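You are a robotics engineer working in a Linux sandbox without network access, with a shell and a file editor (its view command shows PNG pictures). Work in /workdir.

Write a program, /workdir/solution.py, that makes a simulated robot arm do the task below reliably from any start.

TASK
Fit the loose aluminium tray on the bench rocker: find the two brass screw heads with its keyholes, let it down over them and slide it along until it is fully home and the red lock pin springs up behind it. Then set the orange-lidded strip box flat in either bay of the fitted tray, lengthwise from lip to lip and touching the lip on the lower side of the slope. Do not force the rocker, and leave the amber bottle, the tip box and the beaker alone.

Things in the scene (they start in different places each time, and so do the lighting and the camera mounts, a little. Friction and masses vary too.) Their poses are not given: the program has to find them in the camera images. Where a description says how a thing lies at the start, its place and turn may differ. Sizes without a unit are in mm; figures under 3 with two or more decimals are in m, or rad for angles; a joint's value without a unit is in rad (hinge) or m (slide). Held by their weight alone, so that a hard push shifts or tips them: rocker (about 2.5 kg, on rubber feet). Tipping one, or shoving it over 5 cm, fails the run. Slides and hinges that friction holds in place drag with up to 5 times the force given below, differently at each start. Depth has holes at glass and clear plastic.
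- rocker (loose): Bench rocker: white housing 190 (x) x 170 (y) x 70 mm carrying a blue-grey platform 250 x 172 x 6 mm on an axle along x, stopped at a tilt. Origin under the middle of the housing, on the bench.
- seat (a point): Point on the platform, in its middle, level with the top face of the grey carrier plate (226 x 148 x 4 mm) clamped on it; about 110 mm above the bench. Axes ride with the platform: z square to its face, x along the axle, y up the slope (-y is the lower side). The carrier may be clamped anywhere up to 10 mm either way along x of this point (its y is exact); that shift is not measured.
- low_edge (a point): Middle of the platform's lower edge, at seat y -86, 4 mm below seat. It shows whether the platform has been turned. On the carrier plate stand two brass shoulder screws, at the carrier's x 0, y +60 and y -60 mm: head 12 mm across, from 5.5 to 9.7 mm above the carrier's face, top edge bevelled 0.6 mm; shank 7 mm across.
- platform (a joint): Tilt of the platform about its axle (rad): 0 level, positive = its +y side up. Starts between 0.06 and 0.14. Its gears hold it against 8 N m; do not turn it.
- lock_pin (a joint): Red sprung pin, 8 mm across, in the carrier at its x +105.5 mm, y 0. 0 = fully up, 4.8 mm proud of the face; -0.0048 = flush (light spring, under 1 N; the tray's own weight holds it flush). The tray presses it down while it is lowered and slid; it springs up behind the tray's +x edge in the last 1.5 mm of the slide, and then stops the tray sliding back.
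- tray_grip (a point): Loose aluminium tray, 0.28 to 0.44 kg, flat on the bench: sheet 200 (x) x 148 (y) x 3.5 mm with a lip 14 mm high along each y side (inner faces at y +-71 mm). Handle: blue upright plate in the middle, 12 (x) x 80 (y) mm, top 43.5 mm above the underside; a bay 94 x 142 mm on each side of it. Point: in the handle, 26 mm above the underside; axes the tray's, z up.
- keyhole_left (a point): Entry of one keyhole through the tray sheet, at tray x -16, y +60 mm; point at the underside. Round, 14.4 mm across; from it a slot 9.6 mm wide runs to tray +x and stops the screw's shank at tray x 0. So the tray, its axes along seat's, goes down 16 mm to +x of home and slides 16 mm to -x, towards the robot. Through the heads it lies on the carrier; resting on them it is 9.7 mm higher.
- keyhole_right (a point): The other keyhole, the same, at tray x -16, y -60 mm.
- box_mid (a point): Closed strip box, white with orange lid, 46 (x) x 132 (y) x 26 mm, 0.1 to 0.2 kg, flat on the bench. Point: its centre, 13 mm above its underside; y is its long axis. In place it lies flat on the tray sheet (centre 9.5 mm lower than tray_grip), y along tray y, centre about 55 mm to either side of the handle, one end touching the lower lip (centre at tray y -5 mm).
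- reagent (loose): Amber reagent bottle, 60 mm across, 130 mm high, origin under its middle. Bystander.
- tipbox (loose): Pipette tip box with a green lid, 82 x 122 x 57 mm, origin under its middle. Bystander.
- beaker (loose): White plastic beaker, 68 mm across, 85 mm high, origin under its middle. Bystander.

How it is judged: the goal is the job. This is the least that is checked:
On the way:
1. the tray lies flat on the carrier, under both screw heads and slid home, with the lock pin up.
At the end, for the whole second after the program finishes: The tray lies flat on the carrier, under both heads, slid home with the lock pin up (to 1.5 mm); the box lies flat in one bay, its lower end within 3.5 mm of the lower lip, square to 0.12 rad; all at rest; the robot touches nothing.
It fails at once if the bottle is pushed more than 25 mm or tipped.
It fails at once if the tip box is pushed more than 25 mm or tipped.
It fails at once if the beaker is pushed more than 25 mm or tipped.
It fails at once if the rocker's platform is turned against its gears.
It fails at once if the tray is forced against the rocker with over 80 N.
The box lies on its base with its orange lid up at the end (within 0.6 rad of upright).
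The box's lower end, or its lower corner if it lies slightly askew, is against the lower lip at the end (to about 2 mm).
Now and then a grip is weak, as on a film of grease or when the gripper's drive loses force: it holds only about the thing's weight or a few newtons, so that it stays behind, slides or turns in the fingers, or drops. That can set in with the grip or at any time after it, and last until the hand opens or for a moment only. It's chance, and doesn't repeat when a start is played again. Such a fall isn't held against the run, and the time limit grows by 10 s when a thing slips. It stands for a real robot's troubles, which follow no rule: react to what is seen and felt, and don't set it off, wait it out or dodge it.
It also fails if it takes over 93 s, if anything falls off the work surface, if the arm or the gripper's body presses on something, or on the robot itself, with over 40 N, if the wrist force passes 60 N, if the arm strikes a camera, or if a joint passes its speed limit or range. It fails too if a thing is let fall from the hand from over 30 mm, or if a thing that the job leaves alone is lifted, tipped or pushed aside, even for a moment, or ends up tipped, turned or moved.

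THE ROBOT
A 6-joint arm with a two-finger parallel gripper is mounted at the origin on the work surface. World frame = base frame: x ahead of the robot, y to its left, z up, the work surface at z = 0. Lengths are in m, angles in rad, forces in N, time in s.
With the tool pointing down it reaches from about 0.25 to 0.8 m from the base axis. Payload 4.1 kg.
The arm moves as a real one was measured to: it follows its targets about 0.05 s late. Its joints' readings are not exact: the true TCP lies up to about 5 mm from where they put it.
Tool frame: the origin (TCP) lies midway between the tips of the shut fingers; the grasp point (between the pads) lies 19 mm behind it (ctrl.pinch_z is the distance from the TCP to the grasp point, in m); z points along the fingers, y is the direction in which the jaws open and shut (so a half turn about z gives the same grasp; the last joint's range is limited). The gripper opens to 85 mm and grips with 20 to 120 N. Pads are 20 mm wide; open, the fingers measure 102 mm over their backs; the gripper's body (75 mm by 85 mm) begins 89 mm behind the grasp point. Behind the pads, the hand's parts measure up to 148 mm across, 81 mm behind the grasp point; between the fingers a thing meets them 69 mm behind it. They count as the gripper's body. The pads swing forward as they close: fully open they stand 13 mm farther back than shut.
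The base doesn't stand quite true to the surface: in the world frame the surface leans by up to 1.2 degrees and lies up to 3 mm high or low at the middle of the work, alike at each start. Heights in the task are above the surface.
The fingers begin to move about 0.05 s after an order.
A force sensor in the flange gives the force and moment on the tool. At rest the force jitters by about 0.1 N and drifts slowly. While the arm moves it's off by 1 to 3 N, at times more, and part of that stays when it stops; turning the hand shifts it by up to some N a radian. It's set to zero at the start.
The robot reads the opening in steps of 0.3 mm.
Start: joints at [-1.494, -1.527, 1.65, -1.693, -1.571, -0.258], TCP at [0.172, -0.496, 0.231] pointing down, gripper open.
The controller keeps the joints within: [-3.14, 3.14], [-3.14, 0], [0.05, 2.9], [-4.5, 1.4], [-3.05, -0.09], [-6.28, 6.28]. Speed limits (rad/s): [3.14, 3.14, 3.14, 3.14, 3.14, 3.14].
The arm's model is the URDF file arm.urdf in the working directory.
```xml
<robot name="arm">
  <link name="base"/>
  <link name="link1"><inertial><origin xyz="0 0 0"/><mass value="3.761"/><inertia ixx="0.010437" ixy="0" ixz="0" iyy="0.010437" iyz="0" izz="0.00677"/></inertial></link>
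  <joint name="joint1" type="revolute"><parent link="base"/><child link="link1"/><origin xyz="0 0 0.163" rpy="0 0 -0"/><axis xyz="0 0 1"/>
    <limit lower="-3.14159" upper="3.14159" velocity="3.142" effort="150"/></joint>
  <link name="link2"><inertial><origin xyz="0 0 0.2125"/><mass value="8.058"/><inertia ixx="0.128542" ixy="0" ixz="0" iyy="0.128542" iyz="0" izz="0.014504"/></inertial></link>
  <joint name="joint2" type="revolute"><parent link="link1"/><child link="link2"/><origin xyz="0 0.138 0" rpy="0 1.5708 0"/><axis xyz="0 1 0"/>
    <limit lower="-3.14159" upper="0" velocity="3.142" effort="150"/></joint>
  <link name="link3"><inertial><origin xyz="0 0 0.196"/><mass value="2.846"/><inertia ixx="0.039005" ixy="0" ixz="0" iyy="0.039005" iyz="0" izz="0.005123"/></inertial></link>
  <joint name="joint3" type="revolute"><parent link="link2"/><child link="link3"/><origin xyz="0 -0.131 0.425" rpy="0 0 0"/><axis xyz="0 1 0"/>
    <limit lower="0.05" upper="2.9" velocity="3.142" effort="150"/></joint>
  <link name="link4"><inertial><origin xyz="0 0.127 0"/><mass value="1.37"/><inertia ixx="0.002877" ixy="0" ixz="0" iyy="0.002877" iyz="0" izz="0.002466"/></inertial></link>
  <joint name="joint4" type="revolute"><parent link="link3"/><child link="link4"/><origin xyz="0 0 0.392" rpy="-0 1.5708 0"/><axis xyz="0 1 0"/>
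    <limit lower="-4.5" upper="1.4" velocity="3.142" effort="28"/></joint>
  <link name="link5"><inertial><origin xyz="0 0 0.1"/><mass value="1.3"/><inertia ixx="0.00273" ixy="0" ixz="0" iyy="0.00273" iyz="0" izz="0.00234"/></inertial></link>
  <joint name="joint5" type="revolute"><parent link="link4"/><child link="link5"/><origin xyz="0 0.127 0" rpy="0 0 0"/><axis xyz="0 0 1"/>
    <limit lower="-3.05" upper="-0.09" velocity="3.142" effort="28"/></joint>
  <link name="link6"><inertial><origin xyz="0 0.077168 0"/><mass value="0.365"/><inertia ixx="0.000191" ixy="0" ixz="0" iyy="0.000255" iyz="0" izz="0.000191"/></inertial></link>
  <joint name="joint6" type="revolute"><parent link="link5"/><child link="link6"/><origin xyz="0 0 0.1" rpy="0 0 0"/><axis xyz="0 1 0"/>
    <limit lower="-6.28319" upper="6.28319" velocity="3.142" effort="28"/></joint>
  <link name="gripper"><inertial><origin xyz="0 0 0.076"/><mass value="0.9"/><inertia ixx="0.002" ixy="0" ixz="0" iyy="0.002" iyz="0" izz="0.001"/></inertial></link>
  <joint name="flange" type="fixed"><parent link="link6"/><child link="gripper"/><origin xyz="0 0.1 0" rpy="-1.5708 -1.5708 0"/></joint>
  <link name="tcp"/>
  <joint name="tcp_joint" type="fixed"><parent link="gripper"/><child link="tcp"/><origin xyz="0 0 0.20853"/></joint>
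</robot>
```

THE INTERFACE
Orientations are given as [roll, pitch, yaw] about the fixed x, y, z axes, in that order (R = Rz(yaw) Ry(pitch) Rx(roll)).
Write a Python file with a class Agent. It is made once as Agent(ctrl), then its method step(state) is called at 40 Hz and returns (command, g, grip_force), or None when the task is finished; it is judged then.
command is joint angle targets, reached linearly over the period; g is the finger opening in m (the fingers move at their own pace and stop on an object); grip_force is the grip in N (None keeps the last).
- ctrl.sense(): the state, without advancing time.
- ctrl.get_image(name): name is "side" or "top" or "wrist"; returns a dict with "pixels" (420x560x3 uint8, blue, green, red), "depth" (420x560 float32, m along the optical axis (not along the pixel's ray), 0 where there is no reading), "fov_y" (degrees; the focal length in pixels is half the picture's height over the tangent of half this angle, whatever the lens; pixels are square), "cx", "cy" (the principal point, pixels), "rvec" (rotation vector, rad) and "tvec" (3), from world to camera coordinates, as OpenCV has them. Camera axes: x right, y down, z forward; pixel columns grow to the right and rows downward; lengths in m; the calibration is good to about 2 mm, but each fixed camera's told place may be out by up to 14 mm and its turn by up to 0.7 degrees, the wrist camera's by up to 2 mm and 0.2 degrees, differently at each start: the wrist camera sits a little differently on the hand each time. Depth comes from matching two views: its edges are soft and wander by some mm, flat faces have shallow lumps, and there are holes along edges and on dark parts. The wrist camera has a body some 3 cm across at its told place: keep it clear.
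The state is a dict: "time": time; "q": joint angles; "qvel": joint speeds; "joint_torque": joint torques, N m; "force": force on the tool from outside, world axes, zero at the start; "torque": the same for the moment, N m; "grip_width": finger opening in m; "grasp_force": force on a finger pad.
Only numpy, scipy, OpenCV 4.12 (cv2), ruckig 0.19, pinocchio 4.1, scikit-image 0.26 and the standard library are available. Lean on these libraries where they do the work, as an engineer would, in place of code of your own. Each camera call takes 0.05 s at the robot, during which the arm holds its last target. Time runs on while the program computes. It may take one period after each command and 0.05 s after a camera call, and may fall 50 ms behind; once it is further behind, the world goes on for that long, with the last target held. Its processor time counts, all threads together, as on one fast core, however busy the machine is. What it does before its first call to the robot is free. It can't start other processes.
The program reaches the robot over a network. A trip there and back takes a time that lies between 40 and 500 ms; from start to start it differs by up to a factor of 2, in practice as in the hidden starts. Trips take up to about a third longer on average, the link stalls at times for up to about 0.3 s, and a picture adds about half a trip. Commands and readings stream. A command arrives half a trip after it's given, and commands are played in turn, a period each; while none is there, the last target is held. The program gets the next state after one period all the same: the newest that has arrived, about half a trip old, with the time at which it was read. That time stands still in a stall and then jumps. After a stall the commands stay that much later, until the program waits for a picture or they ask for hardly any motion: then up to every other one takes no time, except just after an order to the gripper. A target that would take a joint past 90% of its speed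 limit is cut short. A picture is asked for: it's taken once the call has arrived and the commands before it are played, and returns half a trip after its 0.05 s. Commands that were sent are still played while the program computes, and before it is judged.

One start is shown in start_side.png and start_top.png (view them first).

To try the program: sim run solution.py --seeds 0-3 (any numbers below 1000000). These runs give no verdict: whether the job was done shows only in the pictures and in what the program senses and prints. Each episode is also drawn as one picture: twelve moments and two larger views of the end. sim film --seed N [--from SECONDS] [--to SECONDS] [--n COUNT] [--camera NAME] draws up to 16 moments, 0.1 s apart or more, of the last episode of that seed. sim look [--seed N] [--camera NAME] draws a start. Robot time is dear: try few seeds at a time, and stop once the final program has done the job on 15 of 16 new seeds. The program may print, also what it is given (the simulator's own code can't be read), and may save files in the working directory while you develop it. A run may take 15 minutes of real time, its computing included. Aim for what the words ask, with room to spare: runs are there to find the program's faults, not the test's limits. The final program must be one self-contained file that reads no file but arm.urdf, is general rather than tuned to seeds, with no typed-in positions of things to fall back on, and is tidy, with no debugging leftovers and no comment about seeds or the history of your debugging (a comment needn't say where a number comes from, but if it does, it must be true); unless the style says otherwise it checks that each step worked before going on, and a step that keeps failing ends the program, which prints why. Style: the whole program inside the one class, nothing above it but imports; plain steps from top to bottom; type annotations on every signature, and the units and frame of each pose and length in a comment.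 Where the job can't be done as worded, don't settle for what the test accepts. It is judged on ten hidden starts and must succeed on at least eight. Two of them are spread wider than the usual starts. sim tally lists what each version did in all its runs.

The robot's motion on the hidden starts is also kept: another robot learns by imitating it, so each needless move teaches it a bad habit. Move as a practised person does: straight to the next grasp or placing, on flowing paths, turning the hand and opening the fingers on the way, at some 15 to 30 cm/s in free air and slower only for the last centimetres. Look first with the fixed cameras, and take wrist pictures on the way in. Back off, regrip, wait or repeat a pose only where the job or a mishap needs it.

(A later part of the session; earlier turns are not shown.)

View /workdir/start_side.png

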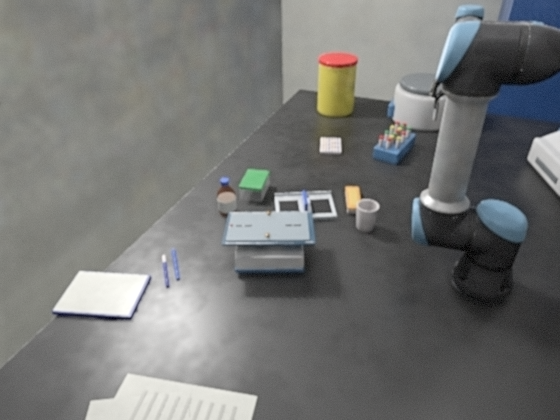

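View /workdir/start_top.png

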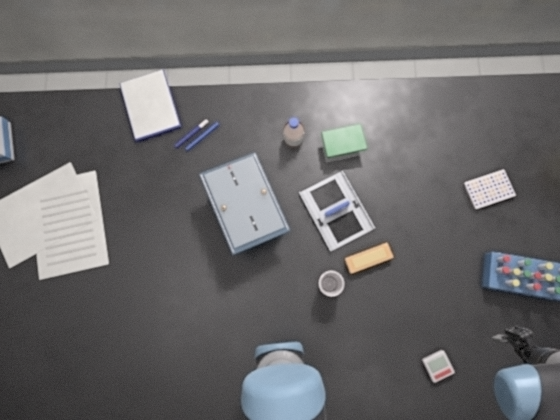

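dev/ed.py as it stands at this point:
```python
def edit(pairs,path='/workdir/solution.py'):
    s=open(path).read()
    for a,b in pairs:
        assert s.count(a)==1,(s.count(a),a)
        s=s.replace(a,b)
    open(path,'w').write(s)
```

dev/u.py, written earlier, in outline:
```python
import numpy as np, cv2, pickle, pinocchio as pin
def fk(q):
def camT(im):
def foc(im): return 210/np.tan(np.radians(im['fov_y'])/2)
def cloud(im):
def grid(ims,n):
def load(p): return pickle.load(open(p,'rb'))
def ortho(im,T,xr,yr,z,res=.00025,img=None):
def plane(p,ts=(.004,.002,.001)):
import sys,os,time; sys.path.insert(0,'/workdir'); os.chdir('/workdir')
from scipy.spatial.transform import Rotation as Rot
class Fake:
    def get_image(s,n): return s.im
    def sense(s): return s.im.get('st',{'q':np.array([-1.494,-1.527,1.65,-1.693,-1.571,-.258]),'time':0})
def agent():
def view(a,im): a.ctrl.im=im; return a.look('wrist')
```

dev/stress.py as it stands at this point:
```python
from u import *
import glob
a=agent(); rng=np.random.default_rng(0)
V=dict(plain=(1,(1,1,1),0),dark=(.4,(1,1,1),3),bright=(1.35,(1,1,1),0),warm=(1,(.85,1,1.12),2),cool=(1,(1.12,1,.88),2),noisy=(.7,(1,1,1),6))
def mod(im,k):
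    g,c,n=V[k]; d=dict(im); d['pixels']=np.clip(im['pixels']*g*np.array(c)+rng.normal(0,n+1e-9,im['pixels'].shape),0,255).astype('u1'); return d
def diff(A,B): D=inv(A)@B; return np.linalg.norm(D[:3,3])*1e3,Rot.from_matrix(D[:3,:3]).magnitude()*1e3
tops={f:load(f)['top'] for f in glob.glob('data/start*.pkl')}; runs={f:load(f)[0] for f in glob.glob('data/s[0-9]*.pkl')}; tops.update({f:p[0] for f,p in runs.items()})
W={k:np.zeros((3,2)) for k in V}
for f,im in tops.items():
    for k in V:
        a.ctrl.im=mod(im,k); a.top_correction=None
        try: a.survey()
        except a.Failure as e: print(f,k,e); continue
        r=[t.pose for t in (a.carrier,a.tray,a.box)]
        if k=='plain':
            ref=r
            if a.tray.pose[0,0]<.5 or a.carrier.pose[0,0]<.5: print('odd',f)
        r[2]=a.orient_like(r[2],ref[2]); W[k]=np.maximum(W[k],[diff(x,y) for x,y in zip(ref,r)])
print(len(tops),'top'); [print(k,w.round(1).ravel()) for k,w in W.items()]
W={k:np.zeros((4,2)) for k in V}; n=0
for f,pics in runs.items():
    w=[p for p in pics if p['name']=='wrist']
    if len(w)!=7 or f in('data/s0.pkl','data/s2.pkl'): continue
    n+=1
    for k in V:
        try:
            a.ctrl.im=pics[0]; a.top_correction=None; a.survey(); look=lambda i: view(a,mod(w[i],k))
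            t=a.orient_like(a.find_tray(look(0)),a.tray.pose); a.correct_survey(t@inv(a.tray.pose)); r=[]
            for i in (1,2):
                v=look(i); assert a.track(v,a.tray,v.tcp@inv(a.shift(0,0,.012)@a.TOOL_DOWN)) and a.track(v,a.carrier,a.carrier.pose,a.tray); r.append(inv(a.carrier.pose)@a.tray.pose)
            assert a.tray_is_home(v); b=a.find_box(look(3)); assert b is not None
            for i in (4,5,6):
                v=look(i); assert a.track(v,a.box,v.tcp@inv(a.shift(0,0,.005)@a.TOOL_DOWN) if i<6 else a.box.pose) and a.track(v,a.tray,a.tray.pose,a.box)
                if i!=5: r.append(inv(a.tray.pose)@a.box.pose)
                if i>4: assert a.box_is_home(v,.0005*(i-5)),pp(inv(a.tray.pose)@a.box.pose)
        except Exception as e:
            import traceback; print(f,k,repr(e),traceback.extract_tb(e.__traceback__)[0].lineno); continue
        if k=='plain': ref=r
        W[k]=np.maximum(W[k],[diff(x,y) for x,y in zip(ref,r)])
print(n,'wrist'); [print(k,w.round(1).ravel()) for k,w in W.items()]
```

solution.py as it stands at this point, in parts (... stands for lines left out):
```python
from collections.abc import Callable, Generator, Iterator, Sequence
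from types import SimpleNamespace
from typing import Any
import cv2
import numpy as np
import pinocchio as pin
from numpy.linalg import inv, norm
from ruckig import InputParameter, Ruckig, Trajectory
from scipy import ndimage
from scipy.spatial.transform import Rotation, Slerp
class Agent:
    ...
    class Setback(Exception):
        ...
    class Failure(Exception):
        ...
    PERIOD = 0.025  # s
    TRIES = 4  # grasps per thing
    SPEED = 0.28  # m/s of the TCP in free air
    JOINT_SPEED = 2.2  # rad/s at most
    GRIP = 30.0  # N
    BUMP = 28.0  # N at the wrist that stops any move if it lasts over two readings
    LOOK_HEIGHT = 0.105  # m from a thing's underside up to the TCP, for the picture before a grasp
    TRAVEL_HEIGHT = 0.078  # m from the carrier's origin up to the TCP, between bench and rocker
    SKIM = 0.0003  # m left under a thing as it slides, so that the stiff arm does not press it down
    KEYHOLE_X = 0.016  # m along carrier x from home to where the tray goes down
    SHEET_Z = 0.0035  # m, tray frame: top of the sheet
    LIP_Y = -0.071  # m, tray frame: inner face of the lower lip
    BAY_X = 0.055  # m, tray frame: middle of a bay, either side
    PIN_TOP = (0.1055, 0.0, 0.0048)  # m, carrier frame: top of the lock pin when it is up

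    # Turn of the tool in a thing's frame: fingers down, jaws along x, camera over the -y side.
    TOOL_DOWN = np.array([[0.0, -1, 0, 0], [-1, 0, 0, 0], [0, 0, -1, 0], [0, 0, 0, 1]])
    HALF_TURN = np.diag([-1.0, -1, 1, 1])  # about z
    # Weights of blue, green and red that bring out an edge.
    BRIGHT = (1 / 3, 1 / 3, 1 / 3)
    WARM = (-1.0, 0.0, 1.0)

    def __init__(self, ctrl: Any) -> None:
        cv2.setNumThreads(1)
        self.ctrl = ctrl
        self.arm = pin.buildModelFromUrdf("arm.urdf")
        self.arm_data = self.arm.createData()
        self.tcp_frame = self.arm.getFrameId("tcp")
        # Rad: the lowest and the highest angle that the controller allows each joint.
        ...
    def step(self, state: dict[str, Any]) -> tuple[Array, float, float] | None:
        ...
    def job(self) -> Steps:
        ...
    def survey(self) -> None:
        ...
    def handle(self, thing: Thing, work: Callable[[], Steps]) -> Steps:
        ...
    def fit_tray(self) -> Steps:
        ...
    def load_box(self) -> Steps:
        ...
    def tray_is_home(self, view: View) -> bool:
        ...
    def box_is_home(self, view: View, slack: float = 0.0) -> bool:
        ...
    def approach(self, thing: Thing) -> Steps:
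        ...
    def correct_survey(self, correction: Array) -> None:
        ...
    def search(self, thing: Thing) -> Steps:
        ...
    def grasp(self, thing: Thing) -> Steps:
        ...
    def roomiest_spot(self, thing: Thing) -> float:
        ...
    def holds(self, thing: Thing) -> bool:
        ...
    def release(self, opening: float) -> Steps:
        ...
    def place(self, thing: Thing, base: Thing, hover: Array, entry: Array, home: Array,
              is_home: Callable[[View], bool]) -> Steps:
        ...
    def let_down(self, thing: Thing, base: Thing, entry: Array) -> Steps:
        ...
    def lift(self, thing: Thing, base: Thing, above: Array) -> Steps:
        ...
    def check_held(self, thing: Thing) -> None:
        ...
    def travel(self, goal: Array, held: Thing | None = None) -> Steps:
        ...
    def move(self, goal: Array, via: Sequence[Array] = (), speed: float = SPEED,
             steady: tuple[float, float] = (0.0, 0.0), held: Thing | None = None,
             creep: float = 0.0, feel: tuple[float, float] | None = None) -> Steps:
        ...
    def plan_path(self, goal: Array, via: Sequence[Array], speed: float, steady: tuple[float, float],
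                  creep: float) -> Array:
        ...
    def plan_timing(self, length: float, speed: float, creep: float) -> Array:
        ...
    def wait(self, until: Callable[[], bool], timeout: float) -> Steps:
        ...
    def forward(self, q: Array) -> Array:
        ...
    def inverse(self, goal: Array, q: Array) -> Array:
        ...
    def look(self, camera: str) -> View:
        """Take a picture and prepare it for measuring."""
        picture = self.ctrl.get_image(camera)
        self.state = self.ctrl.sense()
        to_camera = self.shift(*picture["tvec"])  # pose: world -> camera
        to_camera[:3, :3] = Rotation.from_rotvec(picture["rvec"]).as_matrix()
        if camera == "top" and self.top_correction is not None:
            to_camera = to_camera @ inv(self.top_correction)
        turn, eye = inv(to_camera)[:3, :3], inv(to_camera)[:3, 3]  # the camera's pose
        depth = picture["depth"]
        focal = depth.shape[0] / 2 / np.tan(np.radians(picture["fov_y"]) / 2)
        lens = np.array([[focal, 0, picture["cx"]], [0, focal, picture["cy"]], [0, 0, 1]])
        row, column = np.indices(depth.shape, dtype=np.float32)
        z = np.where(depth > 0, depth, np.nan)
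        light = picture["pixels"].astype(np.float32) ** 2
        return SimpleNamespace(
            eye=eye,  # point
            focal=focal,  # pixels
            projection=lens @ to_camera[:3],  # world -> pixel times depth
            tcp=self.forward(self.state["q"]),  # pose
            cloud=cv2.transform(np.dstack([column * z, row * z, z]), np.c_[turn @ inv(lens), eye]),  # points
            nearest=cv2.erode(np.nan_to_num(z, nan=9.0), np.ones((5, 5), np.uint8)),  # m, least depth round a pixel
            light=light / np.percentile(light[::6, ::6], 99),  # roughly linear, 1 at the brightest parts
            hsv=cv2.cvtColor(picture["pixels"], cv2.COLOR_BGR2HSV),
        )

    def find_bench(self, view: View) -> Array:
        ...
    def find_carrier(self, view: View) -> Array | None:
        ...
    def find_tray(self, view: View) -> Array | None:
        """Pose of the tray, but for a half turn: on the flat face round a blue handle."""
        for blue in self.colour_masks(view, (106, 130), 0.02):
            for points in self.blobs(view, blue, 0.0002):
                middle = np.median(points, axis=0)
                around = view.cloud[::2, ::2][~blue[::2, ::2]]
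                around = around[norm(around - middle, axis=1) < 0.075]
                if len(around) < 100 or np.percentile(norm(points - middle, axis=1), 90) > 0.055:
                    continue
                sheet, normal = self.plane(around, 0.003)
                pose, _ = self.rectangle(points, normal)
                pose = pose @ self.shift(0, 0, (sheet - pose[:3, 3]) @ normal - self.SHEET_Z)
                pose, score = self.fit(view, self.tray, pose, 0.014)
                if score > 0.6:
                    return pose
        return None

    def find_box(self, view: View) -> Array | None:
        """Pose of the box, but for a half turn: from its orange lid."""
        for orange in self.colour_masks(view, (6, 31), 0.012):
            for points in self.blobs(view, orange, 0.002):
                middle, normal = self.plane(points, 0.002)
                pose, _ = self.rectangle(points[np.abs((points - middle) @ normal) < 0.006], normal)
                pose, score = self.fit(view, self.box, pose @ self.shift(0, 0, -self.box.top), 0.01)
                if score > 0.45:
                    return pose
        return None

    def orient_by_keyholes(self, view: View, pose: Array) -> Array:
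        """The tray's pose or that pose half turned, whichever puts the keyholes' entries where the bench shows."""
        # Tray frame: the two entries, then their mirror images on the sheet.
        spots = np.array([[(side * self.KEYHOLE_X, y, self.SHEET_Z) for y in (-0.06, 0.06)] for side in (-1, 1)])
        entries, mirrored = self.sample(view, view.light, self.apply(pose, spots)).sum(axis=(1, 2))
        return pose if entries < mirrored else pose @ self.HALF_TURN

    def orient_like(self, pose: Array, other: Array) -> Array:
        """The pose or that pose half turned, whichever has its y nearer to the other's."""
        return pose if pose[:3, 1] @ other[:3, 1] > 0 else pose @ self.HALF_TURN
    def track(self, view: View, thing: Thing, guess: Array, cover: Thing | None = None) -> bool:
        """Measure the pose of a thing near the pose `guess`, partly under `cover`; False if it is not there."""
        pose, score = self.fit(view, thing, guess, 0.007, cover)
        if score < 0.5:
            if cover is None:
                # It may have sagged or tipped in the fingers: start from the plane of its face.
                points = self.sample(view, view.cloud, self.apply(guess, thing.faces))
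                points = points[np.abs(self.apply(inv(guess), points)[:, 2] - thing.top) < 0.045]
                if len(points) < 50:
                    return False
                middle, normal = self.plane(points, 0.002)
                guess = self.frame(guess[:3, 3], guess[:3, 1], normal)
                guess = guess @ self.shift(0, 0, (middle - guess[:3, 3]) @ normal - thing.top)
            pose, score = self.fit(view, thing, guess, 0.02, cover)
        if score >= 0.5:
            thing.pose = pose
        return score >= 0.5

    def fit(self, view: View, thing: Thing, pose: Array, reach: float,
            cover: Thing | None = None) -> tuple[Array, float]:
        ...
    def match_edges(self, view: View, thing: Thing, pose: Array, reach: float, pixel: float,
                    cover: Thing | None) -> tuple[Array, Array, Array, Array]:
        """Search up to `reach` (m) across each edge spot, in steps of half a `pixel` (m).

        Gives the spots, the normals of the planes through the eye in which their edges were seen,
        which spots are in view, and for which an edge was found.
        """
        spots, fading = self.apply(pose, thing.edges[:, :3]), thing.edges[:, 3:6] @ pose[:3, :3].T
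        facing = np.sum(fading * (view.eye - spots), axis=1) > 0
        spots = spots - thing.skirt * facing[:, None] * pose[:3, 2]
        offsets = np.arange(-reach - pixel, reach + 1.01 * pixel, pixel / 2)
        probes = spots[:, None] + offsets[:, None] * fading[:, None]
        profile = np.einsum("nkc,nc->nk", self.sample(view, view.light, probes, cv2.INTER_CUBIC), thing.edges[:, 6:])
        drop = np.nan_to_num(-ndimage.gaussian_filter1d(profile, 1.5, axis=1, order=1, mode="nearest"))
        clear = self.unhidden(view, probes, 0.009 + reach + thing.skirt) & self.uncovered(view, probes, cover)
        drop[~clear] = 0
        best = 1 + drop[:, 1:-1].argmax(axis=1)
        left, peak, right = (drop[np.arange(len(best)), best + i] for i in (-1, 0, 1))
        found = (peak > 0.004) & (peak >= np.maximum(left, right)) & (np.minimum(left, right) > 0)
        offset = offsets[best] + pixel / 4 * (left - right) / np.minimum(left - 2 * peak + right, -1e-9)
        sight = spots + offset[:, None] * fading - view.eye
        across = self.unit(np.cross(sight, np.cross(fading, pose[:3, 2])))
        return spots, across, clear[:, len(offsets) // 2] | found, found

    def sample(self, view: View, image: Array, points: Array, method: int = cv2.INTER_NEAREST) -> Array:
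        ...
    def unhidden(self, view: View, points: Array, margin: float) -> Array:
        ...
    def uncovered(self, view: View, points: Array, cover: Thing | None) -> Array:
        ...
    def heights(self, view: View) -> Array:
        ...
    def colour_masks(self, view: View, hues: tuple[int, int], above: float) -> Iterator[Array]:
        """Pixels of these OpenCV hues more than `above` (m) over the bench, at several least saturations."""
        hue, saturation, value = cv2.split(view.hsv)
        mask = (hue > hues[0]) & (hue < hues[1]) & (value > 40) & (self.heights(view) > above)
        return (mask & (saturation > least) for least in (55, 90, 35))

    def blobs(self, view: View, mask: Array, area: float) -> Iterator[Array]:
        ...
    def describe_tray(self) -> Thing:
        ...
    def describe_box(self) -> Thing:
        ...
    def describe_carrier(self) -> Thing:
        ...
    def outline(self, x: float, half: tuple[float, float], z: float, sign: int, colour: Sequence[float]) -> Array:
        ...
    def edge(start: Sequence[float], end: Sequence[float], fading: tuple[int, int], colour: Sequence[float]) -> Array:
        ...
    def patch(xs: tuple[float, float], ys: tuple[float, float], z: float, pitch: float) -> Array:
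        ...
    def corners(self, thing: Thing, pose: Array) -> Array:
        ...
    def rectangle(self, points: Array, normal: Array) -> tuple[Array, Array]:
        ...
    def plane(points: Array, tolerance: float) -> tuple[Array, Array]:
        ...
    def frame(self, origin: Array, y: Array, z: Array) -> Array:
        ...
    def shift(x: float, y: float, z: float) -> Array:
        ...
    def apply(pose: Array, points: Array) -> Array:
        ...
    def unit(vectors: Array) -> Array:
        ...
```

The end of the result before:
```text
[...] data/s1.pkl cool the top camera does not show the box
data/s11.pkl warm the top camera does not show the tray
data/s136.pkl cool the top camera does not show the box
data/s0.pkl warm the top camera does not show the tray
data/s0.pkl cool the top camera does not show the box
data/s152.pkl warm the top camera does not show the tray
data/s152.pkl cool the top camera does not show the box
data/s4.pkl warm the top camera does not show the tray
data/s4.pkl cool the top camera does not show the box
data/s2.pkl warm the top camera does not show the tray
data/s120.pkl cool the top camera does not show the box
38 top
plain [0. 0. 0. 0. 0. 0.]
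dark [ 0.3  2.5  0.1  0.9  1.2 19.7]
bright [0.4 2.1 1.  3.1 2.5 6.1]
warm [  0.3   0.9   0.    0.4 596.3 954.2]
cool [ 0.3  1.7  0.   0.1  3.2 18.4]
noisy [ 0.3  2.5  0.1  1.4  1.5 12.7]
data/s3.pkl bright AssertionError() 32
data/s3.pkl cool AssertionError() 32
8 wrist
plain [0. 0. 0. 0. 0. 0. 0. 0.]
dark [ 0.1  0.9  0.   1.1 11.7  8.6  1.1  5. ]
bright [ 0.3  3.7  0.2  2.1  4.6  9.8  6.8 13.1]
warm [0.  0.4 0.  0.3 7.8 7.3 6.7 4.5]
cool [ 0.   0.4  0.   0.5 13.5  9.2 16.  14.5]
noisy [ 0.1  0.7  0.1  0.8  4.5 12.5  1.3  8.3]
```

```bash
cd /workdir/dev; python - <<'E'
from ed import edit
edit([
('''        light = picture["pixels"].astype(np.float32) ** 2
''','''        grey = np.median(picture["pixels"][::4, ::4], axis=(0, 1)) + 1  # most of any picture is colourless
        colours = picture["pixels"] * (grey.mean() / grey).astype(np.float32)
        colours /= np.percentile(colours[::4, ::4], 99)  # 1 at the brightest parts
'''),
("            light=light / np.percentile(light[::6, ::6], 99),  # roughly linear, 1 at the brightest parts\n","            light=colours**2,  # roughly linear\n"),
('cv2.cvtColor(picture["pixels"], cv2.COLOR_BGR2HSV),','cv2.cvtColor(colours, cv2.COLOR_BGR2HSV),  # hue in degrees'),
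("(106, 130), 0.02","(212, 260), 0.02"),("(6, 31), 0.012","(12, 66), 0.012"),
("Pixels of these OpenCV hues more","Pixels between these hues (degrees) more"),
("(value > 40)","(value > 0.18)"),("for least in (55, 90, 35))","for least in (0.21, 0.35, 0.13))"),
('''        found = (peak > 0.004) & (peak >= np.maximum(left, right)) & (np.minimum(left, right) > 0)
''','''        strong = peak > max(0.003, 0.2 * np.percentile(peak[peak > 0], 75)) if peak.any() else False
        found = strong & (peak >= np.maximum(left, right)) & (np.minimum(left, right) > 0)
'''),
("if peak.any() else False","if peak.max() > 0 else False"),
])
edit([("    if len(w)!=7 or","    F=f\n    if len(w)!=7 or"),("        W[k]=np.maximum(W[k],[diff(x,y) for x,y in zip(ref,r)])\nprint(n","        D=np.array([diff(x,y) for x,y in zip(ref,r)]); W[k]=np.maximum(W[k],D)\n        if D[:,0].max()>1.3: print(f,k,D[:,0].round(1),pp(r[2]),pp(r[3]))\nprint(n")],'/workdir/dev/stress.py')
E
OMP_NUM_THREADS=1 python stress.py
```

```text
data/start147.pkl bright the top camera does not show the box
38 top
plain [0. 0. 0. 0. 0. 0.]
dark [ 0.3  2.4  0.1  0.9  1.4 16.2]
bright [0.4 1.8 1.  3.1 2.6 6.1]
warm [ 0.2  2.   0.   0.4  1.9 15.6]
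cool [0.2 1.4 0.1 0.3 0.7 3.3]
noisy [ 0.2  2.4  0.1  1.2  1.8 13. ]
data/s137.pkl noisy [0.  0.1 0.3 1.4]    54.16    -0.36    40.31 |     3.7     -2.1      4.5    54.56    -6.95     3.72 |    -2.6     13.0      5.2
data/s117.pkl dark [0.1 0.  7.7 0.1]    54.95    -9.23    41.31 |     2.5     -2.5      7.0    55.08   -22.25     4.12 |     3.8     -7.0      0.7
data/s117.pkl bright [ 0.1  0.2 14.6 15.5]    54.86   -16.14    41.09 |     5.2      0.7      3.5    55.38    -6.76     4.17 |     4.1    -13.9      0.3
data/s117.pkl noisy [ 0.   0.  14.5  6.7]    54.93   -15.97    41.28 |     5.8     -4.8      5.5    55.02   -15.49     4.06 |     1.3     -4.3      1.9
data/s3.pkl bright AssertionError() 33
8 wrist
plain [0. 0. 0. 0. 0. 0. 0. 0.]
dark [0.1 1.  0.  1.  7.7 7.3 1.1 6.9]
bright [ 0.3  3.7  0.2  2.  14.6  8.1 15.5 12.1]
warm [0.  0.4 0.  0.4 0.2 6.  0.4 4.5]
cool [0.  0.5 0.  0.4 0.2 7.  0.5 5.9]
noisy [ 0.1  0.7  0.1  0.6 14.5 10.9  6.7 10.3]
```

```bash
cd /workdir/dev; cat > t7.py <<'E'
from u import *
a=agent(); O=[]; pics,log=load('data/s117.pkl'); rng=np.random.default_rng(0)
for g,n in ((1,0),(1.35,0),(.7,6)):
    im=dict([p for p in pics if p['name']=='wrist'][4]); im['pixels']=np.clip(im['pixels']*g+rng.normal(0,n+1e-9,(420,560,3)),0,255).astype('u1')
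    v=view(a,im); p,s=a.fit(v,a.box,v.tcp@inv(a.shift(0,0,.005)@a.TOOL_DOWN),.007); px=np.linalg.norm(p[:3,3]-v.eye)/v.focal
    sp,ac,vis,fo=a.match_edges(v,a.box,p,2.5*px,px,None); o=im['pixels'].copy(); o[im['depth']==0]=(255,255,0); o=cv2.resize(o,None,fx=2,fy=2,interpolation=cv2.INTER_NEAREST)
    uv=a.apply(v.projection,sp); uv=uv[:,:2]/uv[:,2:]*2+.5
    for u_,vi,f in zip(uv,vis,fo): cv2.circle(o,tuple(u_.astype(int)),2,(0,255,0) if f else (0,0,255) if vi else (255,0,0),-1)
    O.append(o[80:840,330:700]); print(s)
cv2.imwrite('pics/m.png',np.hstack(O))
E
python t7.py
```

View /workdir/pics/m.png

```text
0.0
0.859375
0.8461538461538461
```

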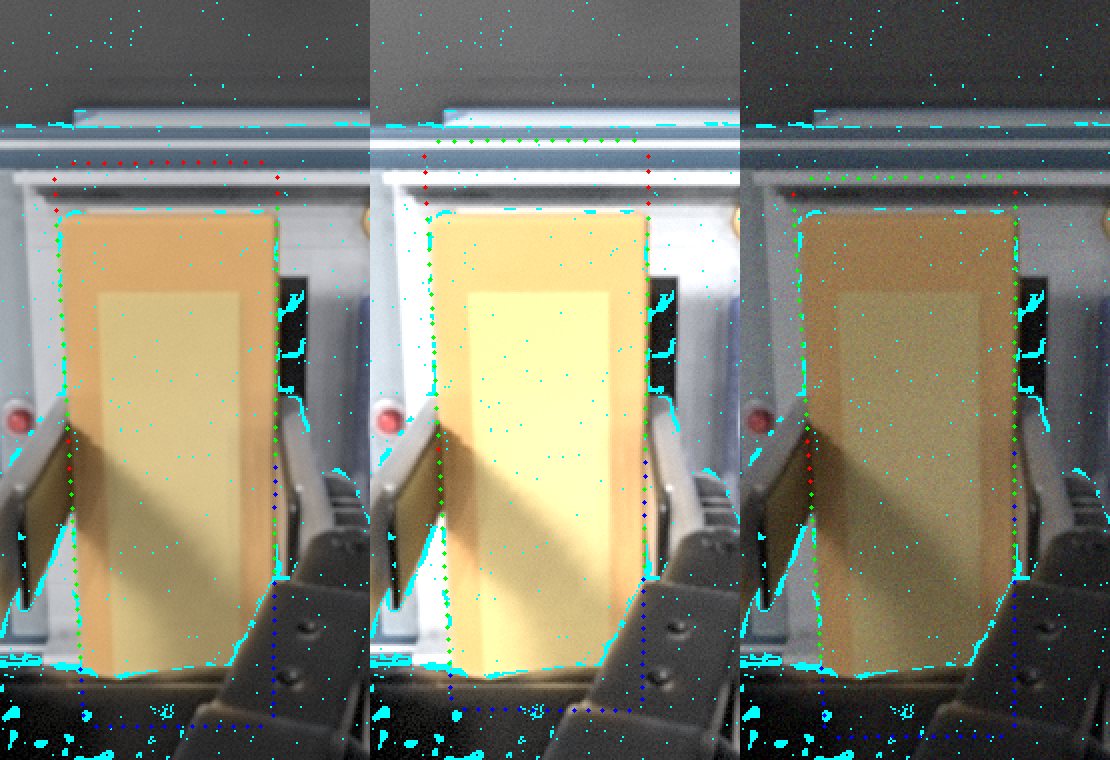

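```bash
cd /workdir/dev; python - <<'E'
from ed import edit
edit([
('''        profile = np.einsum("nkc,nc->nk", self.sample(view, view.light, probes, cv2.INTER_CUBIC), thing.edges[:, 6:])
''','''        light = self.sample(view, view.light, probes, cv2.INTER_CUBIC)
        profile = np.einsum("nkc,nc->nk", light, thing.edges[:, 6:]).clip(min=0)
'''),
("        if score < 0.5:\n            if cover","        if score < self.MATCH:\n            if cover"),
("        if score >= 0.5:\n            thing.pose = pose\n        return score >= 0.5\n","        if score < self.MATCH:\n            return False\n        thing.pose = pose\n        return True\n"),
("                if score > 0.6:","                if score >= self.MATCH:"),
("                if score > 0.45:","                if score >= self.MATCH:"),
("    WARM = (-1.0, 0.0, 1.0)\n","    WARM = (-1.0, 0.0, 1.0)\n    MATCH = 0.6  # share of a thing's visible edges that must agree with a pose\n"),
])
E
OMP_NUM_THREADS=1 python stress.py; python - <<'E'
from u import *
a=agent(); O=[]
for im in (load('data/start147.pkl')['top'],[p for p in load('data/s3.pkl')[0] if p['name']=='wrist'][3]):
    O.append(im['pixels']); O.append(np.clip(im['pixels']*1.35,0,255).astype('u1'))
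cv2.imwrite('pics/m.png',grid(O,2))
E
```

View /workdir/pics/m.png

```text
data/start147.pkl bright the top camera does not show the box
38 top
plain [0. 0. 0. 0. 0. 0.]
dark [ 0.2  2.6  0.1  0.9  1.4 14.9]
bright [0.3 2.5 1.  3.1 2.6 6.1]
warm [ 0.3  1.4  0.   0.4  1.9 15.4]
cool [0.2 1.4 0.1 0.3 0.7 3.3]
noisy [ 0.3  2.3  0.1  1.2  1.8 12.8]
data/s3.pkl bright AssertionError() 33
data/s4.pkl bright AssertionError() 33
8 wrist
plain [0. 0. 0. 0. 0. 0. 0. 0.]
dark [0.1 0.8 0.  0.8 0.4 8.1 0.2 6.4]
bright [ 0.3  3.8  0.2  2.1  1.1  8.2  0.8 11.5]
warm [0.  0.3 0.  0.3 0.2 6.1 0.4 4.2]
cool [0.  0.5 0.  0.4 0.2 7.  0.5 2.8]
noisy [ 0.1  0.7  0.1  0.7  0.4 11.9  0.4  4.5]
```

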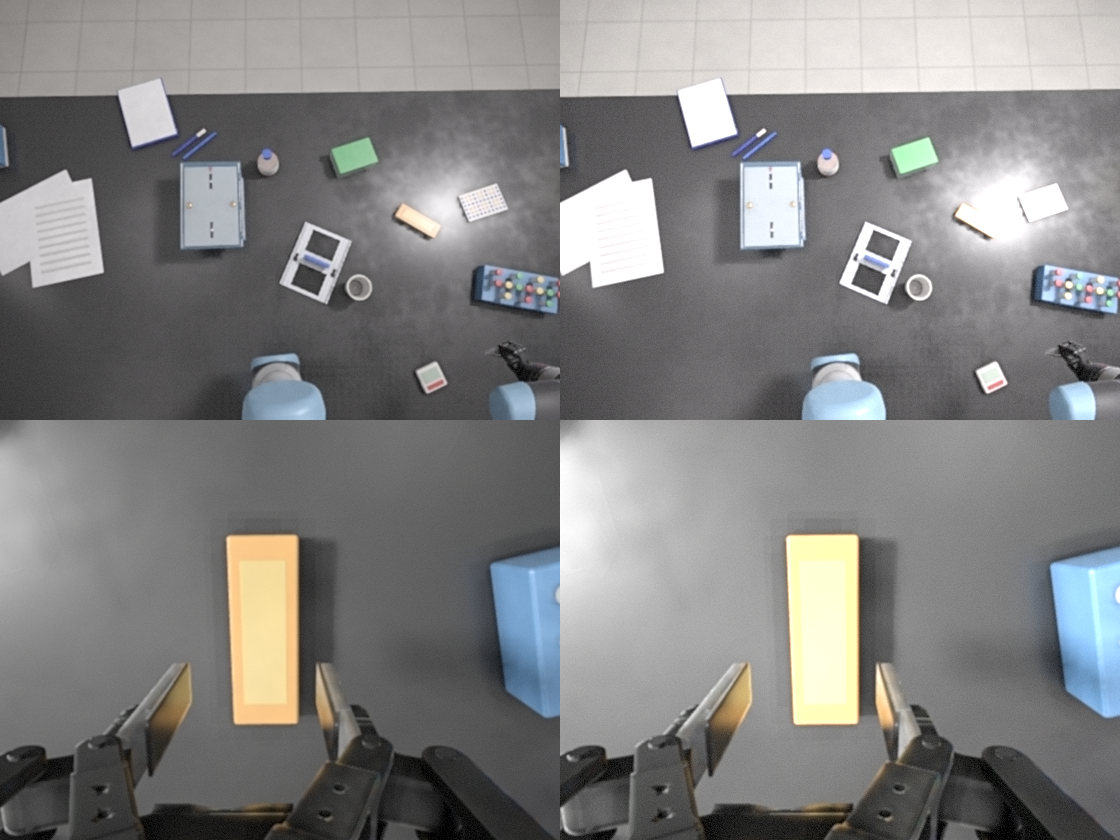

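```bash
cd /workdir/dev; python - <<'E'
from ed import edit
s=open('/workdir/solution.py').read()
def between(a,b): i=s.index(a); return s[i:s.index(b,i)]
edit([
(between("    def find_box(","    def orient_by_keyholes("),'''    def find_box(self, view: View) -> Array | None:
        """Pose of the box, but for a half turn: from its lid's edges or, if glare hides those, its lid's size."""
        rough = None
        for orange in self.colour_masks(view, (12, 66), 0.012):
            for points in self.blobs(view, orange, 0.002):
                middle, normal = self.plane(points, 0.002)
                lid, size = self.rectangle(points[np.abs((points - middle) @ normal) < 0.006], normal)
                guess = lid @ self.shift(0, 0, -self.box.top)
                pose, score = self.fit(view, self.box, guess, 0.01)
                if score >= self.MATCH:
                    return pose
                if rough is None and np.abs(size / 2 - self.box.half).max() < 0.005:
                    rough = guess
        return rough

'''),
("(0.21, 0.35, 0.13)","(0.21, 0.35, 0.13, 0.06)"),
])
E
OMP_NUM_THREADS=1 python stress.py; cd ..; awk 'length>120{print FILENAME": "FNR": "length}' solution.py; sed -n 1,400p solution.py
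```

```text
data/start147.pkl bright the top camera does not show the box
38 top
plain [0. 0. 0. 0. 0. 0.]
dark [ 0.2  2.6  0.1  0.9  1.4 14.9]
bright [0.3 2.5 1.  3.1 2.6 6.1]
warm [ 0.3  1.4  0.   0.4  1.9 15.4]
cool [0.2 1.4 0.1 0.3 0.7 3.3]
noisy [ 0.3  2.3  0.1  1.2  1.8 12.8]
data/s3.pkl bright AssertionError() 33
8 wrist
plain [0. 0. 0. 0. 0. 0. 0. 0.]
dark [0.1 0.8 0.  0.8 0.4 8.1 0.2 6.4]
bright [ 0.3  3.8  0.2  2.1  1.1  8.2  0.8 12.1]
warm [0.  0.3 0.  0.3 0.2 6.1 0.4 4.2]
cool [0.  0.5 0.  0.4 0.2 7.  0.5 2.8]
noisy [ 0.1  0.7  0.1  0.7  0.4 11.9  0.3  4.5]
solution.py: 680: 121
solution.py: 687: 121
solution.py: 688: 121
from collections.abc import Callable, Generator, Iterator, Sequence
from types import SimpleNamespace
from typing import Any

import cv2
import numpy as np
import pinocchio as pin
from numpy.linalg import inv, norm
from ruckig import InputParameter, Ruckig, Trajectory
from scipy import ndimage
from scipy.spatial.transform import Rotation, Slerp


class Agent:
    """Fits the tray on the rocker, then sets the strip box in the tray.

    Units are m, rad, N and s throughout. A pose is a 4x4 matrix. Poses, points and directions
    are in the world frame unless a comment names another one:
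      carrier  origin on the carrier's face midway between the screws, y up the slope, z out of the face
      tray     origin in the middle of the underside, axes as in the task
      box      origin in the middle of the underside, y along the box, z towards the lid
      tool     origin at the TCP, z along the fingers, the wrist camera on the +x side
    The job is a generator: each bare `yield` sends the present targets and lets one period pass.
    """

    Array = np.ndarray
    Thing = SimpleNamespace  # see describe_tray
    View = SimpleNamespace  # see look
    Steps = Generator[None, None, Any]

    class Setback(Exception):
        """A step went wrong in a way that a fresh look and grasp can put right."""

    class Failure(Exception):
        """The job cannot go on."""

    PERIOD = 0.025  # s
    TRIES = 4  # grasps per thing
    SPEED = 0.28  # m/s of the TCP in free air
    JOINT_SPEED = 2.2  # rad/s at most
    GRIP = 30.0  # N
    BUMP = 28.0  # N at the wrist that stops any move if it lasts over two readings
    LOOK_HEIGHT = 0.105  # m from a thing's underside up to the TCP, for the picture before a grasp
    TRAVEL_HEIGHT = 0.078  # m from the carrier's origin up to the TCP, between bench and rocker
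    SKIM = 0.0003  # m left under a thing as it slides, so that the stiff arm does not press it down

    KEYHOLE_X = 0.016  # m along carrier x from home to where the tray goes down
    SHEET_Z = 0.0035  # m, tray frame: top of the sheet
    LIP_Y = -0.071  # m, tray frame: inner face of the lower lip
    BAY_X = 0.055  # m, tray frame: middle of a bay, either side
    PIN_TOP = (0.1055, 0.0, 0.0048)  # m, carrier frame: top of the lock pin when it is up

    # Turn of the tool in a thing's frame: fingers down, jaws along x, camera over the -y side.
    TOOL_DOWN = np.array([[0.0, -1, 0, 0], [-1, 0, 0, 0], [0, 0, -1, 0], [0, 0, 0, 1]])
    HALF_TURN = np.diag([-1.0, -1, 1, 1])  # about z
    # Weights of blue, green and red that bring out an edge.
    BRIGHT = (1 / 3, 1 / 3, 1 / 3)
    WARM = (-1.0, 0.0, 1.0)
    MATCH = 0.6  # share of a thing's visible edges that must agree with a pose

    def __init__(self, ctrl: Any) -> None:
        cv2.setNumThreads(1)
        self.ctrl = ctrl
        self.arm = pin.buildModelFromUrdf("arm.urdf")
        self.arm_data = self.arm.createData()
        self.tcp_frame = self.arm.getFrameId("tcp")
        # Rad: the lowest and the highest angle that the controller allows each joint.
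        self.joint_range = np.array([[-3.14, -3.14, 0.05, -4.5, -3.05, -6.28], [3.14, 0, 2.9, 1.4, -0.09, 6.28]])
        self.tray, self.carrier, self.box = self.describe_tray(), self.describe_carrier(), self.describe_box()
        self.top_correction: np.ndarray | None = None  # pose: world as the top camera has it -> as the arm has it
        self.steps = self.job()

    def step(self, state: dict[str, Any]) -> tuple[Array, float, float] | None:
        self.state = state
        try:
            next(self.steps)
        except StopIteration:
            print("Done: the tray is home and the box lies against its lower lip.")
            return None
        except self.Failure as reason:
            print(f"Stopped: {reason}.")
            return None
        return self.q, self.opening, self.GRIP

    # ------------------------------------------------------------------ the job

    def job(self) -> Steps:
        self.q = np.array(self.state["q"])  # rad, joint targets
        self.opening = self.tray.opening  # m, finger target
        self.parked = self.forward(self.q)  # TCP pose that leaves the fixed cameras a clear view
        self.survey()
        yield from self.handle(self.tray, self.fit_tray)
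        yield from self.handle(self.box, self.load_box)

    def survey(self) -> None:
        """Find everything roughly with the top camera."""
        for _ in range(self.TRIES):
            view = self.look("top")
            self.bench = self.find_bench(view)  # pose, z out of the bench
            for thing in (self.carrier, self.tray, self.box):
                thing.pose = thing.find(view)
            missing = [thing.name for thing in (self.carrier, self.tray, self.box) if thing.pose is None]
            if not missing:
                break
        else:
            raise self.Failure(f"the top camera does not show the {' or the '.join(missing)}")
        for thing in (self.tray, self.box):
            thing.pose = self.frame(thing.pose[:3, 3], thing.pose[:3, 1], self.bench[:3, 2])
        self.tray.pose = self.orient_by_keyholes(view, self.tray.pose)
        self.box.pose = self.orient_like(self.box.pose, self.carrier.pose)
        self.obstacles = view.cloud[self.heights(view) > 0.045]  # points on the tall things

    def handle(self, thing: Thing, work: Callable[[], Steps]) -> Steps:
        """Grasp the thing and do the work on it; after a setback, find it again and start over."""
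        for attempt in range(self.TRIES):
            try:
                yield from (self.search(thing) if attempt else self.approach(thing))
                yield from self.grasp(thing)
                yield from work()
                return
            except self.Setback as setback:
                print(f"Setback at {self.state['time']:.1f} s: {setback}.")
        raise self.Failure(f"the {thing.name} is not in place after {self.TRIES} tries")

    def fit_tray(self) -> Steps:
        # Poses of the tray in the carrier frame. It hovers a little uphill, so that the lower screw shows past it,
        # and high enough for the fingertips to clear its handle should it drop on the screws.
        home = self.shift(0, 0, 0)
        entry = self.shift(self.KEYHOLE_X, 0, 0)
        hover = self.shift(self.KEYHOLE_X + 0.004, 0.024, 0.045)
        yield from self.place(self.tray, self.carrier, hover, entry, home, self.tray_is_home)
        yield from self.release(self.box.opening)

    def load_box(self) -> Steps:
        # Poses of the box in the tray frame, in the nearer bay.
        bay = np.copysign(self.BAY_X, (inv(self.tray.pose) @ self.box.pose)[0, 3])
        home = self.shift(bay, self.LIP_Y + self.box.half[1], self.SHEET_Z)
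        entry = self.shift(0, 0.004, 0) @ home
        hover = self.shift(0, 0, 0.037) @ entry
        yield from self.place(self.box, self.tray, hover, entry, home, self.box_is_home)
        yield from self.release(self.box.opening)
        yield from self.move(self.forward(self.q) @ self.shift(0, 0, -0.06))
        view = self.look("wrist")
        seen = self.track(view, self.box, self.box.pose) and self.track(view, self.tray, self.tray.pose, self.box)
        if not (seen and self.box_is_home(view, slack=0.0005)):
            raise self.Setback("the box did not stay against the lip")

    def tray_is_home(self, view: View) -> bool:
        """Whether the tray lies flat at the end of its slots with the lock pin up behind it."""
        tray = inv(self.carrier.pose) @ self.tray.pose  # carrier frame
        flat = np.abs(self.corners(self.tray, tray)[:, 2]).max() < 0.003
        x, y, z = self.PIN_TOP
        spots = self.apply(self.carrier.pose, self.patch((x - 0.002, x + 0.002), (y - 0.002, y + 0.002), z, 0.001))
        blue, green, red = np.median(self.sample(view, view.light, spots), axis=0)
        rise = self.apply(inv(self.carrier.pose), self.sample(view, view.cloud, spots))[:, 2]  # m, carrier z
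        pin_up = red > 1.4 * max(blue, green) and np.sum(rise > z / 2) > np.sum(rise < z / 2)
        return bool(flat and abs(tray[0, 3]) < 0.0012 and pin_up)

    def box_is_home(self, view: View, slack: float = 0.0) -> bool:
        """Whether the box lies flat and square in a bay, against the lower lip; slack (m) widens that gap."""
        box = inv(self.tray.pose) @ self.box.pose  # tray frame
        corners = self.corners(self.box, box)
        flat = np.abs(corners[:, 2] - self.SHEET_Z).max() < 0.002
        in_bay = abs(abs(box[0, 3]) - self.BAY_X) < 0.012 and abs(box[0, 1]) < 0.04
        return bool(flat and in_bay and corners[:, 1].min() - self.LIP_Y < 0.0004 + slack)

    # ------------------------------------------------------------------ taking and placing

    def approach(self, thing: Thing) -> Steps:
        """Go to above the thing and measure its pose with the wrist camera."""
        self.opening = thing.opening
        if not (yield from self.travel(thing.pose @ self.shift(0, 0, self.LOOK_HEIGHT) @ self.TOOL_DOWN)):
            raise self.Setback(f"the hand bumped into something on the way to the {thing.name}")
        found = thing.find(self.look("wrist"))
        if found is None:
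            raise self.Setback(f"the wrist camera does not show the {thing.name}")
        found = self.orient_like(found, thing.pose)
        if self.top_correction is None:
            self.correct_survey(found @ inv(thing.pose))
        thing.pose = found

    def correct_survey(self, correction: Array) -> None:
        """Carry the top camera's error, as found on the tray (a pose), over to all else that it saw."""
        self.top_correction = correction
        self.bench = correction @ self.bench
        self.obstacles = self.apply(correction, self.obstacles)
        for thing in (self.carrier, self.box):
            thing.pose = correction @ thing.pose

    def search(self, thing: Thing) -> Steps:
        """Let go and find the thing again: from above where the hand lost it, else with the top camera."""
        yield from self.release(thing.opening)
        hand, target = self.lost_at @ inv(self.TOOL_DOWN), self.forward(self.q)
        by_rocker = norm((hand - self.carrier.pose)[:2, 3]) < 0.22
        height = max(target[2, 3], (self.carrier.pose if by_rocker else self.bench)[2, 3] + self.LOOK_HEIGHT)  # m
        lookout = self.frame(np.r_[hand[:2, 3], height], hand[:3, 1], self.bench[:3, 2])
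        via = target[:3, 3] - (height - target[2, 3]) * target[:3, 2]
        yield from self.move(lookout @ self.TOOL_DOWN, via=[via], steady=(0.04, 0.0))
        for camera, retreat in (("wrist", False), ("top", False), ("top", True)):
            if retreat:
                yield from self.travel(self.parked)
            found = thing.find(self.look(camera))
            if found is not None:
                thing.pose = self.orient_like(found, lookout)
                if camera == "top" or self.top_correction is None:
                    yield from self.approach(thing)
                return
        raise self.Failure(f"no camera shows the {thing.name} the right way up")

    def grasp(self, thing: Thing) -> Steps:
        """Go down to the thing and close the fingers on it."""
        if thing.pose[2, 2] < np.cos(0.8):
            raise self.Failure(f"the {thing.name} leans too steeply to be grasped")
        thing.grasp = self.shift(0, self.roomiest_spot(thing), thing.tcp_z) @ self.TOOL_DOWN
        goal = thing.pose @ thing.grasp
        drop = -(inv(goal) @ self.forward(self.q))[2, 3]  # m along tool z
        via = self.apply(goal, np.array([0, 0, -max(0.065, drop - 0.04)]))
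        if not (yield from self.move(goal, via=[via], steady=(0.0, 0.04))):
            raise self.Setback(f"the hand bumped into something above the {thing.name}")
        self.opening = 0.0
        gripped = yield from self.wait(lambda: self.state["grasp_force"] > 0.7 * self.GRIP, 1.2)
        if not (gripped and self.holds(thing) and self.state["grip_width"] < thing.width + 0.004):
            raise self.Setback(f"the fingers have no firm hold of the {thing.name}")

    def roomiest_spot(self, thing: Thing) -> float:
        """Where along the thing's y (m) to grasp, so that the hand keeps clear of tall neighbours."""
        x, y, z = self.apply(inv(thing.pose), self.obstacles).T  # m, thing's frame
        spread = np.where(z > 0.095, 0.028, 0.0)  # m by which the hand, that high up, is wider than the fingers
        beside = (z > 0.045) & (np.abs(y - thing.tcp_ys[:, None]) < 0.02 + spread)
        room = np.where(beside, np.abs(x) - spread, np.inf).min(axis=1, initial=0.06)
        return float(thing.tcp_ys[np.argmax(room - 0.15 * np.abs(thing.tcp_ys))])

    def holds(self, thing: Thing) -> bool:
        return self.state["grip_width"] > thing.width - 0.007

    def release(self, opening: float) -> Steps:
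        """Open the fingers to `opening` (m), and wait until they have let go."""
        self.opening = opening
        free = min(self.state["grip_width"] + 0.005, opening - 0.002)  # m
        if not (yield from self.wait(lambda: self.state["grip_width"] > free, 2.0)):
            raise self.Failure("the fingers do not open")

    def place(self, thing: Thing, base: Thing, hover: Array, entry: Array, home: Array,
              is_home: Callable[[View], bool]) -> Steps:
        """Carry the held thing to `hover`, let it down at `entry` and slide it to `home`.

        These are its poses in the base's frame. Each wrist picture shows both the thing and the base,
        and what it shows decides the next move.
        """
        forwards = self.unit(home[:3, 3] - entry[:3, 3])  # base's frame
        slides = 0
        for _ in range(10):
            if norm((inv(base.pose @ hover) @ self.forward(self.q) @ inv(thing.grasp))[:3, 3]) > 0.07:
                yield from self.travel(base.pose @ hover @ thing.grasp, held=thing)
                continue
            view = self.look("wrist")
            self.check_held(thing)
            if not self.track(view, thing, view.tcp @ inv(thing.grasp)):
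                continue
            thing.grasp = inv(thing.pose) @ view.tcp
            if not self.track(view, base, base.pose, thing):
                aside = self.shift(*(0.02 * (np.array([0, 0, 0.5]) - forwards))) @ hover
                yield from self.lift(thing, base, aside)
                continue
            if is_home(view):
                return
            off = inv(base.pose @ entry) @ thing.pose  # the thing's pose in the frame it has at the entry
            gaps = self.corners(thing, off)[:, 2]  # m under its corners
            askew = Rotation.from_matrix(off[:3, :3]).magnitude()
            if gaps.max() < 0.003 and askew < 0.06 and abs(np.cross(forwards, off[:3, 3])[2]) < 0.006:
                if slides >= 2:
                    raise self.Setback(f"the {thing.name} does not slide home")
            elif gaps.min() < 0.02 or askew > 0.06 or norm((entry @ off - hover)[:2, 3]) > 0.012:
                yield from self.lift(thing, base, hover)
                continue
            elif not (yield from self.let_down(thing, base, entry)):
                continue
            slides += 1
            goal = base.pose @ self.shift(*thing.overtravel * forwards[:2], self.SKIM) @ home @ thing.grasp
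            yield from self.move(goal, speed=0.018, held=thing, feel=(8.0, 0.005))
        raise self.Failure(f"the {thing.name} could not be lined up with the {base.name}")

    def let_down(self, thing: Thing, base: Thing, entry: Array) -> Steps:
        """Line the held thing up and lower it to `entry` (base's frame); False if it meets something early."""
        goal = base.pose @ self.shift(0, 0, self.SKIM) @ entry @ thing.grasp
        via = goal[:3, 3] + 0.033 * base.pose[:3, 2]
        return (yield from self.move(
            goal, via=[via], steady=(0.0, 0.014), held=thing, creep=thing.creep, feel=(7.0, 0.003)))

    def lift(self, thing: Thing, base: Thing, above: Array) -> Steps:
        """Raise the held thing straight off the base, then bring it to the pose `above` (base's frame)."""
        lowest = self.corners(thing, inv(base.pose @ above) @ thing.pose)[:, 2].min()  # m
        via = self.forward(self.q)[:3, 3] + max(0.0, -lowest) * base.pose[:3, 2]
        yield from self.move(base.pose @ above @ thing.grasp, via=[via], speed=0.06, held=thing)

    def check_held(self, thing: Thing) -> None:
        if not self.holds(thing):
            raise self.Setback(f"the {thing.name} slipped out of the fingers")

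    # ------------------------------------------------------------------ moving

    def travel(self, goal: Array, held: Thing | None = None) -> Steps:
        """Go to a TCP pose in one arc: back along the fingers, across above the rocker, in along the fingers."""
        start = self.forward(self.q)
        height = self.carrier.pose[2, 3] + self.TRAVEL_HEIGHT  # m, world z
        rise, fall = (max(0.0, height - pose[2, 3]) / -pose[2, 2] for pose in (start, goal))  # m along tool z
        via = [self.apply(pose, np.array([0, 0, -leg])) for pose, leg in ((start, rise), (goal, fall)) if leg > 0.005]
        return (yield from self.move(goal, via=via, steady=(max(0.0, rise - 0.06), max(0.0, fall - 0.06)), held=held))

    def move(self, goal: Array, via: Sequence[Array] = (), speed: float = SPEED,
             steady: tuple[float, float] = (0.0, 0.0), held: Thing | None = None,
             creep: float = 0.0, feel: tuple[float, float] | None = None) -> Steps:
        """Move the TCP to the pose `goal`, rounding the points `via`; False if a contact stopped it.

        speed   m/s at most
        steady  m at the start and at the end of the path that are taken straight, without turning the hand
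        held    a thing whose loss stops the move and is a setback
        creep   m at the end of the path to take slowly
        feel    the force (N) against the path's end that stops the move, and how far (m) the target may
                lead the late readings: within `creep` if that is given, else all the way
        """
        poses = self.plan_path(goal, via, speed, steady, creep)
        joints = [self.q]
        for pose in poses[1:]:
            joints.append(self.inverse(pose, joints[-1]))
        joints = np.array(joints)
        index = np.arange(len(joints))
        pace = self.JOINT_SPEED * self.PERIOD / (np.abs(np.diff(joints, axis=0)).max(axis=1) + 1e-9)
        to_go = norm(poses[:, :3, 3] - goal[:3, 3], axis=1)  # m
        backwards = self.unit((via[-1] if via else poses[0, :3, 3]) - goal[:3, 3])
        rest = self.state["force"]
        bump = max(self.BUMP, norm(rest) + 5)
        progress, brake, pressed, stopped = 0.0, 1.0, 0, False
        while progress < index[-1] and brake > 0:
            tcp = self.forward(self.state["q"])
            rate = min(1.0, pace[int(progress)])
            if not stopped:
                self.lost_at = tcp  # TCP pose at the last reading before any mishap
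                pressed = pressed + 1 if norm(self.state["force"]) > bump else 0
                stopped = pressed > 2 or (held is not None and not self.holds(held))
            if feel and (creep == 0 or to_go[int(progress)] < creep):
                force, lead = feel
                if (self.state["force"] - rest) @ backwards > force:
                    yield from self.move(tcp)
                    return False
                ahead = min(norm(tcp[:3, 3] - goal[:3, 3]), creep or np.inf) - to_go[int(progress)]
                rate *= np.clip(3 * (1 - ahead / lead), 0.05, 1)
            if stopped:
                stride = norm(poses[int(progress) + 1, :3, 3] - poses[int(progress), :3, 3])  # m per period
                brake = max(0.0, brake - 2.0 * self.PERIOD**2 / (stride + 1e-9))  # at 2 m/s^2
            progress += rate * brake
            self.q = np.array([np.interp(progress, index, angles) for angles in joints.T])
            yield
        if held is not None:
            self.check_held(held)
        return not stopped

    def plan_path(self, goal: Array, via: Sequence[Array], speed: float, steady: tuple[float, float],
                  creep: float) -> Array:
        """TCP poses, a period apart, from the present target to `goal`; the arguments are those of move."""
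        start = self.forward(self.q)
        corners = [start[:3, 3], *via, goal[:3, 3]]
        points, u = [corners[0]], np.linspace(0, 1, 60)[:, None]
        for i, corner in enumerate(via, start=1):
            back, on = points[-1] - corner, corners[i + 1] - corner
            a = corner + self.unit(back) * np.clip(norm(back) - (steady[0] if i == 1 else 0), 0, 0.08)
            b = corner + self.unit(on) * np.clip(norm(on) - (steady[1] if i == len(via) else norm(on) / 2), 0, 0.08)
            points.extend((1 - u) ** 2 * a + 2 * u * (1 - u) * corner + u**2 * b)
        points = np.array([*points, corners[-1]])
        along = np.r_[0, np.cumsum(norm(np.diff(points, axis=0), axis=1) + 1e-7)]  # m
        turns = Rotation.from_matrix([start[:3, :3], goal[:3, :3]])
        first, last = min(steady[0], 0.4 * along[-1]), max(along[-1] - steady[1], 0.5 * along[-1])
        # A move that is mostly a turn is timed as if it were longer: 0.25 m for each radian.
        stretch = max(1.0, 0.25 * (turns[0].inv() * turns[1]).magnitude() / (last - first))
        run = self.plan_timing(stretch * along[-1], speed, stretch * creep) / stretch
        share = np.clip((run - first) / (last - first), 0, 1)
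        poses = np.tile(np.eye(4), (len(run), 1, 1))
        poses[:, :3, :3] = Slerp([0, 1], turns)(share**2 * (3 - 2 * share)).as_matrix()
        poses[:, :3, 3] = np.column_stack([np.interp(run, along, axis) for axis in points.T])
        return poses

    def plan_timing(self, length: float, speed: float, creep: float) -> Array:
        """Distance covered (m) at each period, jerk-limited: up to `speed` (m/s), slowly for the last `creep` (m)."""
        slow = min(speed, 0.012)  # m/s
        legs = [(length - creep, slow, speed), (length, 0.0, slow)] if creep else [(length, 0.0, speed)]
        request, run, time = InputParameter(1), [], 0.0
        request.max_acceleration, request.max_jerk = [0.8], [4.0]
        for end, end_speed, top_speed in legs:
            request.target_position, request.target_velocity, request.max_velocity = [end], [end_speed], [top_speed]
            leg = Trajectory(1)
            Ruckig(1).calculate(request, leg)
            while time <= leg.duration:
                run.append(leg.at_time(time)[0][0])
                time += self.PERIOD
            time -= leg.duration
            request.current_position, request.current_velocity = [end], [end_speed]
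        return np.array([*run, length])

    def wait(self, until: Callable[[], bool], timeout: float) -> Steps:
        """Hold still until the condition is met; False if that takes over `timeout` (s)."""
```

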